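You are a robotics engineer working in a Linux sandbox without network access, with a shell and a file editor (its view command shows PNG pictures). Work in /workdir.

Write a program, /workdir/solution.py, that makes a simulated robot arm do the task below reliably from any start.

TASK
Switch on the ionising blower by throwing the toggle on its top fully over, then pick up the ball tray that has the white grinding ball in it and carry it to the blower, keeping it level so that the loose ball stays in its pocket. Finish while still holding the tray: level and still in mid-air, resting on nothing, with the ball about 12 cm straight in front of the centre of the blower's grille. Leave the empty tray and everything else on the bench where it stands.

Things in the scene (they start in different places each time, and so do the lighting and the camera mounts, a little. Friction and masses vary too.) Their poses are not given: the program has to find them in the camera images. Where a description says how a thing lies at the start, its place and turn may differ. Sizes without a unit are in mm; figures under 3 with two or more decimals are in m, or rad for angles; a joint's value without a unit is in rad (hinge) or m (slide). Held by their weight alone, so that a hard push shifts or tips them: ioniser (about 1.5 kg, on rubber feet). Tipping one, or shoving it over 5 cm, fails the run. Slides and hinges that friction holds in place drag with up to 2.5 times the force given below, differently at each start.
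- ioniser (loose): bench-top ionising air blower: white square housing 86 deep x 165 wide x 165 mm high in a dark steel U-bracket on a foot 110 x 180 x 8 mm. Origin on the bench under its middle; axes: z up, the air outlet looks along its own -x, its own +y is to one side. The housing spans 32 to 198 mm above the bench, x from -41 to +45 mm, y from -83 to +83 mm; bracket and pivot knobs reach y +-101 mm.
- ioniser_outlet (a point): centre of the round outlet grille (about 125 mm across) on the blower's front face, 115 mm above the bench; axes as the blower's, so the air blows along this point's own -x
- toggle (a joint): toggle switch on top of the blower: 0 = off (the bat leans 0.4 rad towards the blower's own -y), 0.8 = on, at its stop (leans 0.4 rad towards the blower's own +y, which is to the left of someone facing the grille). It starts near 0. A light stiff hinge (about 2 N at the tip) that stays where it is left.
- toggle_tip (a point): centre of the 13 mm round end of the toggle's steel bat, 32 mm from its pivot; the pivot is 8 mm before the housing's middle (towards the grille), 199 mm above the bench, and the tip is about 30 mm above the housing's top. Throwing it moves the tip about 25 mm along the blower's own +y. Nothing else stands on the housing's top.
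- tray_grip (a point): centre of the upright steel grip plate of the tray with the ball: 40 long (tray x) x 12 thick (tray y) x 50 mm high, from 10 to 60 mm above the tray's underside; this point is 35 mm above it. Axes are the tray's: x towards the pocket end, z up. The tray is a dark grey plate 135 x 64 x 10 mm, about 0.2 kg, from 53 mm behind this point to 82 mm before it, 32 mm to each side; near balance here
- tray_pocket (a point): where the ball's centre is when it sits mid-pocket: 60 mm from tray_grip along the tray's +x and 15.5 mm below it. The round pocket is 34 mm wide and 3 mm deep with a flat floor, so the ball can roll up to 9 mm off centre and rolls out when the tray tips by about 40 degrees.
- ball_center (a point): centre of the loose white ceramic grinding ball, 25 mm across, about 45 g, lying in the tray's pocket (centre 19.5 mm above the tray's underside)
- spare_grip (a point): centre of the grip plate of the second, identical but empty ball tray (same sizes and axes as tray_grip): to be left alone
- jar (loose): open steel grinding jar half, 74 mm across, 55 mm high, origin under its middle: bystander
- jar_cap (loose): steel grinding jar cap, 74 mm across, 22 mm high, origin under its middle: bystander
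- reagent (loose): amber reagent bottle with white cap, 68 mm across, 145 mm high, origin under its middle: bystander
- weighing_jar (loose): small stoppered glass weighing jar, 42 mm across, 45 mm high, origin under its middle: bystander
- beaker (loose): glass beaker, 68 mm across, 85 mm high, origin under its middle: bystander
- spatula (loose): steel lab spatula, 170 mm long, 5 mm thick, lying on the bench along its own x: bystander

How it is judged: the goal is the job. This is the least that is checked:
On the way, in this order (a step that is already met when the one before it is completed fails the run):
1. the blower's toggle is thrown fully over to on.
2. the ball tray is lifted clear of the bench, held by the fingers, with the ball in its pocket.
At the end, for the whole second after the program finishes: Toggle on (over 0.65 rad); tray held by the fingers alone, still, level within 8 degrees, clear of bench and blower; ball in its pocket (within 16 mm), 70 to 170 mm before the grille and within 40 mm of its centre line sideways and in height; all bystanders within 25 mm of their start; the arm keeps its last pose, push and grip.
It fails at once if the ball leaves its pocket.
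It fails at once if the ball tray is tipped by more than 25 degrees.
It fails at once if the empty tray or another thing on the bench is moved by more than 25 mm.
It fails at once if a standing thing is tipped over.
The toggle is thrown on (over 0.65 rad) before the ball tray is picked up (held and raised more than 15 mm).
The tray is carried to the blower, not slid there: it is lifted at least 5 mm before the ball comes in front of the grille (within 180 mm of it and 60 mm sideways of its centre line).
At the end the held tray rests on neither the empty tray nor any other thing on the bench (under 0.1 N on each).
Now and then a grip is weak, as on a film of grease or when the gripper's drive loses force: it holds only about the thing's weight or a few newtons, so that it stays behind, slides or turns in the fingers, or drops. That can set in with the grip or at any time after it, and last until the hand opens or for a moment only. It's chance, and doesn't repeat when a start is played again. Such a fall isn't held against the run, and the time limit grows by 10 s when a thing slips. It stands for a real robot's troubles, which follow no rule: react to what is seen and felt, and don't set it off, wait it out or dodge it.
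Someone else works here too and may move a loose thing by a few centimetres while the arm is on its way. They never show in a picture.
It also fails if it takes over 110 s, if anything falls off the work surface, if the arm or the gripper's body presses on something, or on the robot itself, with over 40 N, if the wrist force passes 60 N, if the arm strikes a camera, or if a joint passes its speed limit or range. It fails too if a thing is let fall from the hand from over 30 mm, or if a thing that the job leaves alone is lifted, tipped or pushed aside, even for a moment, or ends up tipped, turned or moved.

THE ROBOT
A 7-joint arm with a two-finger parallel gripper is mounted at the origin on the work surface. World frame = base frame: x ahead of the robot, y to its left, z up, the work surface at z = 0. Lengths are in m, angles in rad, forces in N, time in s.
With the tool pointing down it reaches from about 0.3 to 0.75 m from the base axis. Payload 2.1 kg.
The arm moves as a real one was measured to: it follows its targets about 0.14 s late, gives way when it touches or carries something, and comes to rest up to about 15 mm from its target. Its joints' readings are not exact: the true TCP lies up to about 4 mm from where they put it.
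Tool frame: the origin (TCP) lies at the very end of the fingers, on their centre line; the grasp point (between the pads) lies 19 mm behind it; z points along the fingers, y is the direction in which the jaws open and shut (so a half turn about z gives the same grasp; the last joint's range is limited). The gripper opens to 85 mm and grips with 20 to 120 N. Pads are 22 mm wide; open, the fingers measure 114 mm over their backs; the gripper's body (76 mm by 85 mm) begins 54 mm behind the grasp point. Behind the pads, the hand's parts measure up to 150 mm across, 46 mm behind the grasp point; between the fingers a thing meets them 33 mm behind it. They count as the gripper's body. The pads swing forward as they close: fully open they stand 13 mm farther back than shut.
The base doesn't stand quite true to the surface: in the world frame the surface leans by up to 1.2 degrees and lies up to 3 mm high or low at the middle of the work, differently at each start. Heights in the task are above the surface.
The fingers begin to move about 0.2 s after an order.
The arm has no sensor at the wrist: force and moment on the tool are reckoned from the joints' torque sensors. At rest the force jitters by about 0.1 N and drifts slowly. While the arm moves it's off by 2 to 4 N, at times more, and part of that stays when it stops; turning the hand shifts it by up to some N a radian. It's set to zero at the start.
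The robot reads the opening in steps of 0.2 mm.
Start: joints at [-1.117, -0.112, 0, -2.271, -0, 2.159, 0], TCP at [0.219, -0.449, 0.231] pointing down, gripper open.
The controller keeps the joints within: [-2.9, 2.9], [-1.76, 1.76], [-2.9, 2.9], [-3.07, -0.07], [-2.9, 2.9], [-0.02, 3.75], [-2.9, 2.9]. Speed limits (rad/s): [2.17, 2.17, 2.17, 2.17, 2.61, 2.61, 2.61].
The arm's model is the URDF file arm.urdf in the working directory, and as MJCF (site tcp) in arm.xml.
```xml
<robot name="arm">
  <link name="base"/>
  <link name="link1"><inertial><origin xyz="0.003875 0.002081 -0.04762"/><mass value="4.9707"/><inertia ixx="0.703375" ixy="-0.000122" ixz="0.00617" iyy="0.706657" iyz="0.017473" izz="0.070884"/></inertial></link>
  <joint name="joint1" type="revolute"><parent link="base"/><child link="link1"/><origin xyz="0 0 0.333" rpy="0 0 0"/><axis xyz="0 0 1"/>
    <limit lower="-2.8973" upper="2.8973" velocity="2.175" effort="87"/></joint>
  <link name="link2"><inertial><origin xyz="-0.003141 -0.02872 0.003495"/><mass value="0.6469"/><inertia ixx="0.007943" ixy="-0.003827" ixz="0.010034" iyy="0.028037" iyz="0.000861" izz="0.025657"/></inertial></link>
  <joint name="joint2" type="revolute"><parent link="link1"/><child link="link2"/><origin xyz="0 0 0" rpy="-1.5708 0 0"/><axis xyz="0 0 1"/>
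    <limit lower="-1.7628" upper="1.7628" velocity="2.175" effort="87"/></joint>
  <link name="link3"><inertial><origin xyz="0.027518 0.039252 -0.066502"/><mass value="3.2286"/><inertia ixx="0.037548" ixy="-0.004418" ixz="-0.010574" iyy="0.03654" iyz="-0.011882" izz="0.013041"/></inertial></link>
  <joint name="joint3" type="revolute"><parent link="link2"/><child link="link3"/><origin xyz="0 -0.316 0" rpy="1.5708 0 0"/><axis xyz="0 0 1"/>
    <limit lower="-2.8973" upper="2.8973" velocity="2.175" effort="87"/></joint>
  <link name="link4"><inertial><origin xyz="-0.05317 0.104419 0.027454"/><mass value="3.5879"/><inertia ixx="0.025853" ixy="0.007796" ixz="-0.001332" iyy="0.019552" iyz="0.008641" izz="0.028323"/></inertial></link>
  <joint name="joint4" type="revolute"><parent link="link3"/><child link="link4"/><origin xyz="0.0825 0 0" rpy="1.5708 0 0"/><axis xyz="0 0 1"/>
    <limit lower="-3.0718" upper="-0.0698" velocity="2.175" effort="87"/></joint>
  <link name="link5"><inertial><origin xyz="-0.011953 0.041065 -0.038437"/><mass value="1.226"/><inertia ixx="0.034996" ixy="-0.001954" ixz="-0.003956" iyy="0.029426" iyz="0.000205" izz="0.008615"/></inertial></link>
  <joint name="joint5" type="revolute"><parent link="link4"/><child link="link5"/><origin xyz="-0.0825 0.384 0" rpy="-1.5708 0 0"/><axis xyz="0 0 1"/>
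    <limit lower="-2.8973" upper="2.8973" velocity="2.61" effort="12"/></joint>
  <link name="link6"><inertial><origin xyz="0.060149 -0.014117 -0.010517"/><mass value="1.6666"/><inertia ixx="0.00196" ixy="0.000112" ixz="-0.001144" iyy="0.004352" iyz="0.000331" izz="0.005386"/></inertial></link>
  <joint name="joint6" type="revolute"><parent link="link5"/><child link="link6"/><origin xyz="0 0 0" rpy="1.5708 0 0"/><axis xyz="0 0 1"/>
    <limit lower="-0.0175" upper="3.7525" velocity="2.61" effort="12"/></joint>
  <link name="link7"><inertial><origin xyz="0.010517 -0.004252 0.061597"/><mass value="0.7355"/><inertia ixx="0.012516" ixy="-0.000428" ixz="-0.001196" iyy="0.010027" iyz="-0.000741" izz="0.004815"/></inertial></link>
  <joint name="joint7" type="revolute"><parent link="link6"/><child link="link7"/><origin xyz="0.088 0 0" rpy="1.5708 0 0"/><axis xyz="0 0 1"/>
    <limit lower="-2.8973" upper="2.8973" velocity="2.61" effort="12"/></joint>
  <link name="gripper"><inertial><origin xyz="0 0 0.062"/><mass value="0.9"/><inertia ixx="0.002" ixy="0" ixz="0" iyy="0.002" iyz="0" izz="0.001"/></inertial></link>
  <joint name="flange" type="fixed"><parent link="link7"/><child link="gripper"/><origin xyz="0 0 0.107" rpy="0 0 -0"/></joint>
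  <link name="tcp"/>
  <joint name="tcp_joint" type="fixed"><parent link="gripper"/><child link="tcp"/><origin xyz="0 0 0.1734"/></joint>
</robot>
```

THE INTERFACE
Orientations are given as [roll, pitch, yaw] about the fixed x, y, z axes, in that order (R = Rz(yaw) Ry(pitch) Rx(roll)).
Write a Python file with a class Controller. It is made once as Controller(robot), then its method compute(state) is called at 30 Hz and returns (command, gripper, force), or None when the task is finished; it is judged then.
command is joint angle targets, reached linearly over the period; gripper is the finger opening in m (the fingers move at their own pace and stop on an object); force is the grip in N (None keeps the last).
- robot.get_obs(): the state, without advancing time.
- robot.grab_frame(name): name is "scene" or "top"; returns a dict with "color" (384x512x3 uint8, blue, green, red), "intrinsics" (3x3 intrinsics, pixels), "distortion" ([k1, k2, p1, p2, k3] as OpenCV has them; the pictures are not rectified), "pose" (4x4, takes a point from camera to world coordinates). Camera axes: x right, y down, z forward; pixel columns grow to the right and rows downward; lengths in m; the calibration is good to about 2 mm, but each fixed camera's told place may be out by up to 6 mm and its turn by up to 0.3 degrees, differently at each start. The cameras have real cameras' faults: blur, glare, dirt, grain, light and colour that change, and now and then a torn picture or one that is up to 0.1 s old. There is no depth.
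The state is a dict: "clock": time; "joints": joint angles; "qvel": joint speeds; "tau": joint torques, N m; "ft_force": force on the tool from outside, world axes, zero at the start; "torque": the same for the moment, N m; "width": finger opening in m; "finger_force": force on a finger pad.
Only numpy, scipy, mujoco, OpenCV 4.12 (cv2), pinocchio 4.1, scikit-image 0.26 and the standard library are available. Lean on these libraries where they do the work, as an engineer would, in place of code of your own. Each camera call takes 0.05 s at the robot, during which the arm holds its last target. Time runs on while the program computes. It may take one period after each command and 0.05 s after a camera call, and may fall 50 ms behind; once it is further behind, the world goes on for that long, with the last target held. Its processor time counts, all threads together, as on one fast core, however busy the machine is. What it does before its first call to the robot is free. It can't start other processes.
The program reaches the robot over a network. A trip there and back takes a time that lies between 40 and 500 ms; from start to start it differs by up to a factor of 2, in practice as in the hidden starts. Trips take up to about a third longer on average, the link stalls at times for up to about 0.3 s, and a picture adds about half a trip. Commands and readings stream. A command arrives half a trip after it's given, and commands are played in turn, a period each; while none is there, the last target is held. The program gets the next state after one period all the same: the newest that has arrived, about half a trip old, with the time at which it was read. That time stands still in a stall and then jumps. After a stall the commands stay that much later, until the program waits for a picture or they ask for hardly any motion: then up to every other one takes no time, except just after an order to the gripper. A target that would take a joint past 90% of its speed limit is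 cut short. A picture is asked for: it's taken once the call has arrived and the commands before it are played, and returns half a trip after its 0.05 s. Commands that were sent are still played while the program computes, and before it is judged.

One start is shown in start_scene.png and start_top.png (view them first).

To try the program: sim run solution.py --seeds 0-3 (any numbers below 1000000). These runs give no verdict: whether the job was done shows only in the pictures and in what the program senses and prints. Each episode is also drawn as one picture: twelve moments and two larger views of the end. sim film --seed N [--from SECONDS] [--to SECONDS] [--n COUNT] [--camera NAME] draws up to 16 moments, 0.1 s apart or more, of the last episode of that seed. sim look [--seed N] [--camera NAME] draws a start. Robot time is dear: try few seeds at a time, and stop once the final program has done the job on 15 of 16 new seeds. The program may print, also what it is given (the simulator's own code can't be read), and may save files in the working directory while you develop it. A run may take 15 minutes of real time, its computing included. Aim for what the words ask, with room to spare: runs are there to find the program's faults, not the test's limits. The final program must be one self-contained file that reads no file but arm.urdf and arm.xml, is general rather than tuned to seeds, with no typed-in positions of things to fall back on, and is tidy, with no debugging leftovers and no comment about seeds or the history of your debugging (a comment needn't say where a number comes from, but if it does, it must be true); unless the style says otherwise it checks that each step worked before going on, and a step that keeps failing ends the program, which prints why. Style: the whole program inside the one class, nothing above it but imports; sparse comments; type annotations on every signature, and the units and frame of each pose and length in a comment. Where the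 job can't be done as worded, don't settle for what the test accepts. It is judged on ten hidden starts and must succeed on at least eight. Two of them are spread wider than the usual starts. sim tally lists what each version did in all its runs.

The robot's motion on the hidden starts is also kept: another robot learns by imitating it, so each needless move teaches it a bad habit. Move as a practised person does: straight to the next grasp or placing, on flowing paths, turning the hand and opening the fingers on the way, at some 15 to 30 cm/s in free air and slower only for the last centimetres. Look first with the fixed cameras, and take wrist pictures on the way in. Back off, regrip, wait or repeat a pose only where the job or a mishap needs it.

View /workdir/start_scene.png

View /workdir/start_top.png

```bash
cd /workdir; ls -la; cat arm.xml; sim --help; nproc; python -V
```

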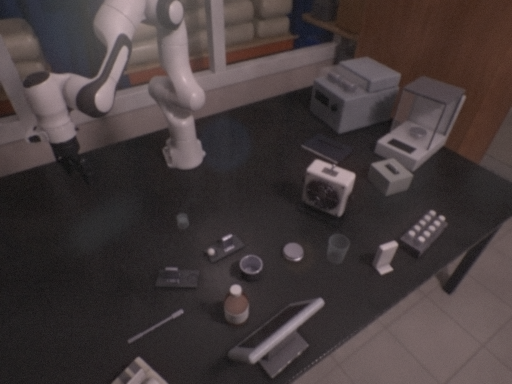

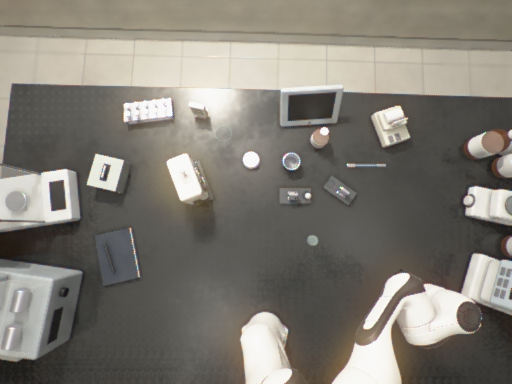

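```text
total 520
drwxr-xr-x  3 agent agent   4096 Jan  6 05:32 .
drwxr-xr-x 23 root  root    4096 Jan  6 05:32 ..
-rw-r--r--  1 agent agent   3563 Jan  1  1970 arm.urdf
-rw-r--r--  1 agent agent   2528 Jan  1  1970 arm.xml
drwxr-xr-x  2 agent agent   4096 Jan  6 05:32 pics
-rw-r--r--  1 agent agent 274960 Jan  1  1970 start_scene.png
-rw-r--r--  1 agent agent 230728 Jan  1  1970 start_top.png
<mujoco model="arm">
  <compiler angle="radian" eulerseq="XYZ"/>
  <worldbody>
    <body name="link1" pos="0 0 0.333" euler="0 0 0">
      <joint name="joint1" axis="0 0 1" range="-2.8973 2.8973" armature="0.258"/>
      <inertial pos="0.003875 0.002081 -0.04762" mass="4.9707" fullinertia="0.703375 0.706657 0.070884 -0.000122 0.00617 0.017473"/>
      <body name="link2" pos="0 0 0" euler="-1.5708 0 0">
        <joint name="joint2" axis="0 0 1" range="-1.7628 1.7628" armature="0.307"/>
        <inertial pos="-0.003141 -0.02872 0.003495" mass="0.6469" fullinertia="0.007943 0.028037 0.025657 -0.003827 0.010034 0.000861"/>
        <body name="link3" pos="0 -0.316 0" euler="1.5708 0 0">
          <joint name="joint3" axis="0 0 1" range="-2.8973 2.8973" armature="0.185"/>
          <inertial pos="0.027518 0.039252 -0.066502" mass="3.2286" fullinertia="0.037548 0.03654 0.013041 -0.004418 -0.010574 -0.011882"/>
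          <body name="link4" pos="0.0825 0 0" euler="1.5708 0 0">
            <joint name="joint4" axis="0 0 1" range="-3.0718 -0.0698" armature="0.19"/>
            <inertial pos="-0.05317 0.104419 0.027454" mass="3.5879" fullinertia="0.025853 0.019552 0.028323 0.007796 -0.001332 0.008641"/>
            <body name="link5" pos="-0.0825 0.384 0" euler="-1.5708 0 0">
              <joint name="joint5" axis="0 0 1" range="-2.8973 2.8973" armature="0.03"/>
              <inertial pos="-0.011953 0.041065 -0.038437" mass="1.226" fullinertia="0.034996 0.029426 0.008615 -0.001954 -0.003956 0.000205"/>
              <body name="link6" pos="0 0 0" euler="1.5708 0 0">
                <joint name="joint6" axis="0 0 1" range="-0.0175 3.7525" armature="0.056"/>
                <inertial pos="0.060149 -0.014117 -0.010517" mass="1.6666" fullinertia="0.00196 0.004352 0.005386 0.000112 -0.001144 0.000331"/>
                <body name="link7" pos="0.088 0 0" euler="1.5708 0 0">
                  <joint name="joint7" axis="0 0 1" range="-2.8973 2.8973" armature="0.037"/>
                  <inertial pos="0.010517 -0.004252 0.061597" mass="0.7355" fullinertia="0.012516 0.010027 0.004815 -0.000428 -0.001196 -0.000741"/>
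                  <body name="gripper" pos="0 0 0.107" euler="0 0 -0">
                    <inertial pos="0 0 0.062" mass="0.9" diaginertia="0.002 0.002 0.001"/>
                    <site name="tcp" pos="0 0 0.1734"/>
                  </body>
                </body>
              </body>
            </body>
          </body>
        </body>
      </body>
    </body>
  </worldbody>
</mujoco>usage: sim [-h] {run,look,film,tally} ...

positional arguments:
  {run,look,film,tally}

options:
  -h, --help            show this help message and exit
4
Python 3.13.15
```

```bash
cd /workdir; for c in run look film tally; do sim $c --help; done; ls pics; sim tally
```

```text
usage: sim run [-h] [--seeds SEEDS] [--film] program

positional arguments:
  program

options:
  -h, --help     show this help message and exit
  --seeds SEEDS
  --film
usage: sim look [-h] [--seed SEED] [--camera CAMERA]

options:
  -h, --help       show this help message and exit
  --seed SEED
  --camera CAMERA
usage: sim film [-h] [--seed SEED] [--from START] [--to STOP] [--n N]
                [--camera CAMERA]

options:
  -h, --help       show this help message and exit
  --seed SEED
  --from START
  --to STOP
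  --n N
  --camera CAMERA
usage: sim tally [-h] [program]

positional arguments:
  program

options:
  -h, --help  show this help message and exit
no runs yet
```

```bash
cd /workdir; mkdir -p dev data; cat > dev/cap.py <<'E'
import numpy as np, pickle, time, os
class Controller:
    def __init__(self, robot):
        self.robot=robot
    def compute(self, state):
        out={'state':state,'frames':[]}
        for i in range(4):
            for n in ('top','scene'):
                f=self.robot.grab_frame(n); f['name']=n; f['t']=self.robot.get_obs()['clock']
                out['frames'].append(f)
        print(state, [f['t'] for f in out['frames']])
        k=len(os.listdir('/workdir/data'))
        pickle.dump(out,open(f'/workdir/data/cap_{time.time():.3f}.pkl','wb'))
        for f in out['frames'][:2]: print({k:v for k,v in f.items() if k!='color'})
        return None
E
time sim run dev/cap.py --seeds 0-1; ls data pics; sim look --seed 1; ls pics
```

```text
seed 0: ran (5.64 s)
  peaks (forces smoothed over 0.04 s; joint_speed as a share of its limit): {'wrist_N': 0.06, 'joint_speed': 0.0}
  printed:
    {'clock': 0.0, 'joints': array([-1.11700730e+00, -1.10531187e-01,  4.40227038e-05, -2.27049562e+00,
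           -6.21332937e-08,  2.15909611e+00,  1.37747808e-05]), 'qvel': array([-0.000796  ,  0.0002334 , -0.00030291,  0.00028557,  0.0003671 ,
            0.00105876,  0.00025587]), 'tau': array([ -0.13713476, -25.98273595,  -0.26064308,  22.67354322,
             0.58283767,   2.52354964,  -0.06128569]), 'ft_force': array([0., 0., 0.]), 'torque': array([-0.00338821, -0.00219162, -0.00509641]), 'finger_force': 0.0, 'width': 0.085456} [0.3667, 0.9167, 1.4833, 1.9917, 2.5417, 3.05, 3.5667, 4.1917]
    {'intrinsics': array([[313.32 ,   0.   , 261.556],
           [  0.   , 312.928, 193.364],
           [  0.   ,   0.   ,   1.   ]]), 'distortion': array([-0.05285,  0.06207,  0.00023,  0.00036, -0.02104]), 'pose': array([[-7.34510830e-03, -9.94737338e-01,  1.02194318e-01,
             4.14944250e-01],
           [-9.99931971e-01,  8.23238603e-03,  8.26321026e-03,
             6.01161103e-05],
           [-9.06102685e-03, -1.02126672e-01, -9.94730135e-01,
             1.28832220e+00],
           [ 0.00000000e+00,  0.00000000e+00,  0.00000000e+00,
             1.00000000e+00]]), 'name': 'top', 't': 0.3667}
    {'intrinsics': array([[343.84,   0.  , 256.3 ],
           [  0.  , 343.68, 191.82],
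           [  0.  ,   0.  ,   1.  ]]), 'distortion': array([-0.028 ,  0.0185,  0.    ,  0.    ,  0.    ]), 'pose': array([[ 0.55078558,  0.57451462, -0.60544875,  1.25154498],
           [ 0.83456011, -0.36863083,  0.40941512, -0.47051055],
           [ 0.0120279 , -0.73078332, -0.68250353,  0.97545962],
           [ 0.        ,  0.        ,  0.        ,  1.        ]]), 'name': 'scene', 't': 0.9167}
seed 1: ran (5.89 s)
  peaks (forces smoothed over 0.04 s; joint_speed as a share of its limit): {'wrist_N': 0.06, 'joint_speed': 0.0}
  printed:
    {'clock': 0.0, 'joints': array([-1.11699839e+00, -1.10518214e-01,  1.63712896e-06, -2.27050208e+00,
            2.36663358e-06,  2.15912088e+00, -3.86088256e-06]), 'qvel': array([-0.00069117, -0.00060516,  0.00072358,  0.00053252,  0.00050572,
            0.00068559,  0.00034758]), 'tau': array([  0.39698528, -26.0685107 ,   0.329594  ,  22.65407366,
             0.5966631 ,   2.5200699 ,  -0.06354452]), 'ft_force': array([0., 0., 0.]), 'torque': array([ 0.00502919, -0.01150655,  0.00340433]), 'finger_force': 0.0, 'width': 0.085456} [0.3917, 1.0083, 1.5833, 2.1833, 2.7083, 3.25, 3.8583, 4.4333]
    {'intrinsics': array([[313.32 ,   0.   , 261.556],
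           [  0.   , 312.928, 193.364],
           [  0.   ,   0.   ,   1.   ]]), 'distortion': array([-0.05285,  0.06207,  0.00023,  0.00036, -0.02104]), 'pose': array([[-2.01134145e-02, -9.95228782e-01,  9.54731505e-02,
             4.18659125e-01],
           [-9.99796565e-01,  2.01657006e-02, -4.17259236e-04,
             2.64089131e-02],
           [-1.51001457e-03, -9.54621204e-02, -9.95431918e-01,
             1.30862863e+00],
           [ 0.00000000e+00,  0.00000000e+00,  0.00000000e+00,
             1.00000000e+00]]), 'name': 'top', 't': 0.3917}
    {'intrinsics': array([[343.84,   0.  , 256.3 ],
           [  0.  , 343.68, 191.82],
           [  0.  ,   0.  ,   1.  ]]), 'distortion': array([-0.028 ,  0.0185,  0.    ,  0.    ,  0.    ]), 'pose': array([[ 0.56949378,  0.53779336, -0.62165516,  1.2694558 ],
           [ 0.82199113, -0.37509731,  0.42852373, -0.4800113 ],
           [-0.00272396, -0.75503663, -0.65567695,  0.92828439],
           [ 0.        ,  0.        ,  0.        ,  1.        ]]), 'name': 'scene', 't': 1.0083}
2 run
data:
cap_1799213584.290.pkl
cap_1799213584.395.pkl

pics:
picture: /workdir/pics/look_1.png
look_1.png

real	0m8.820s
user	0m0.029s
sys	0m0.000s
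```

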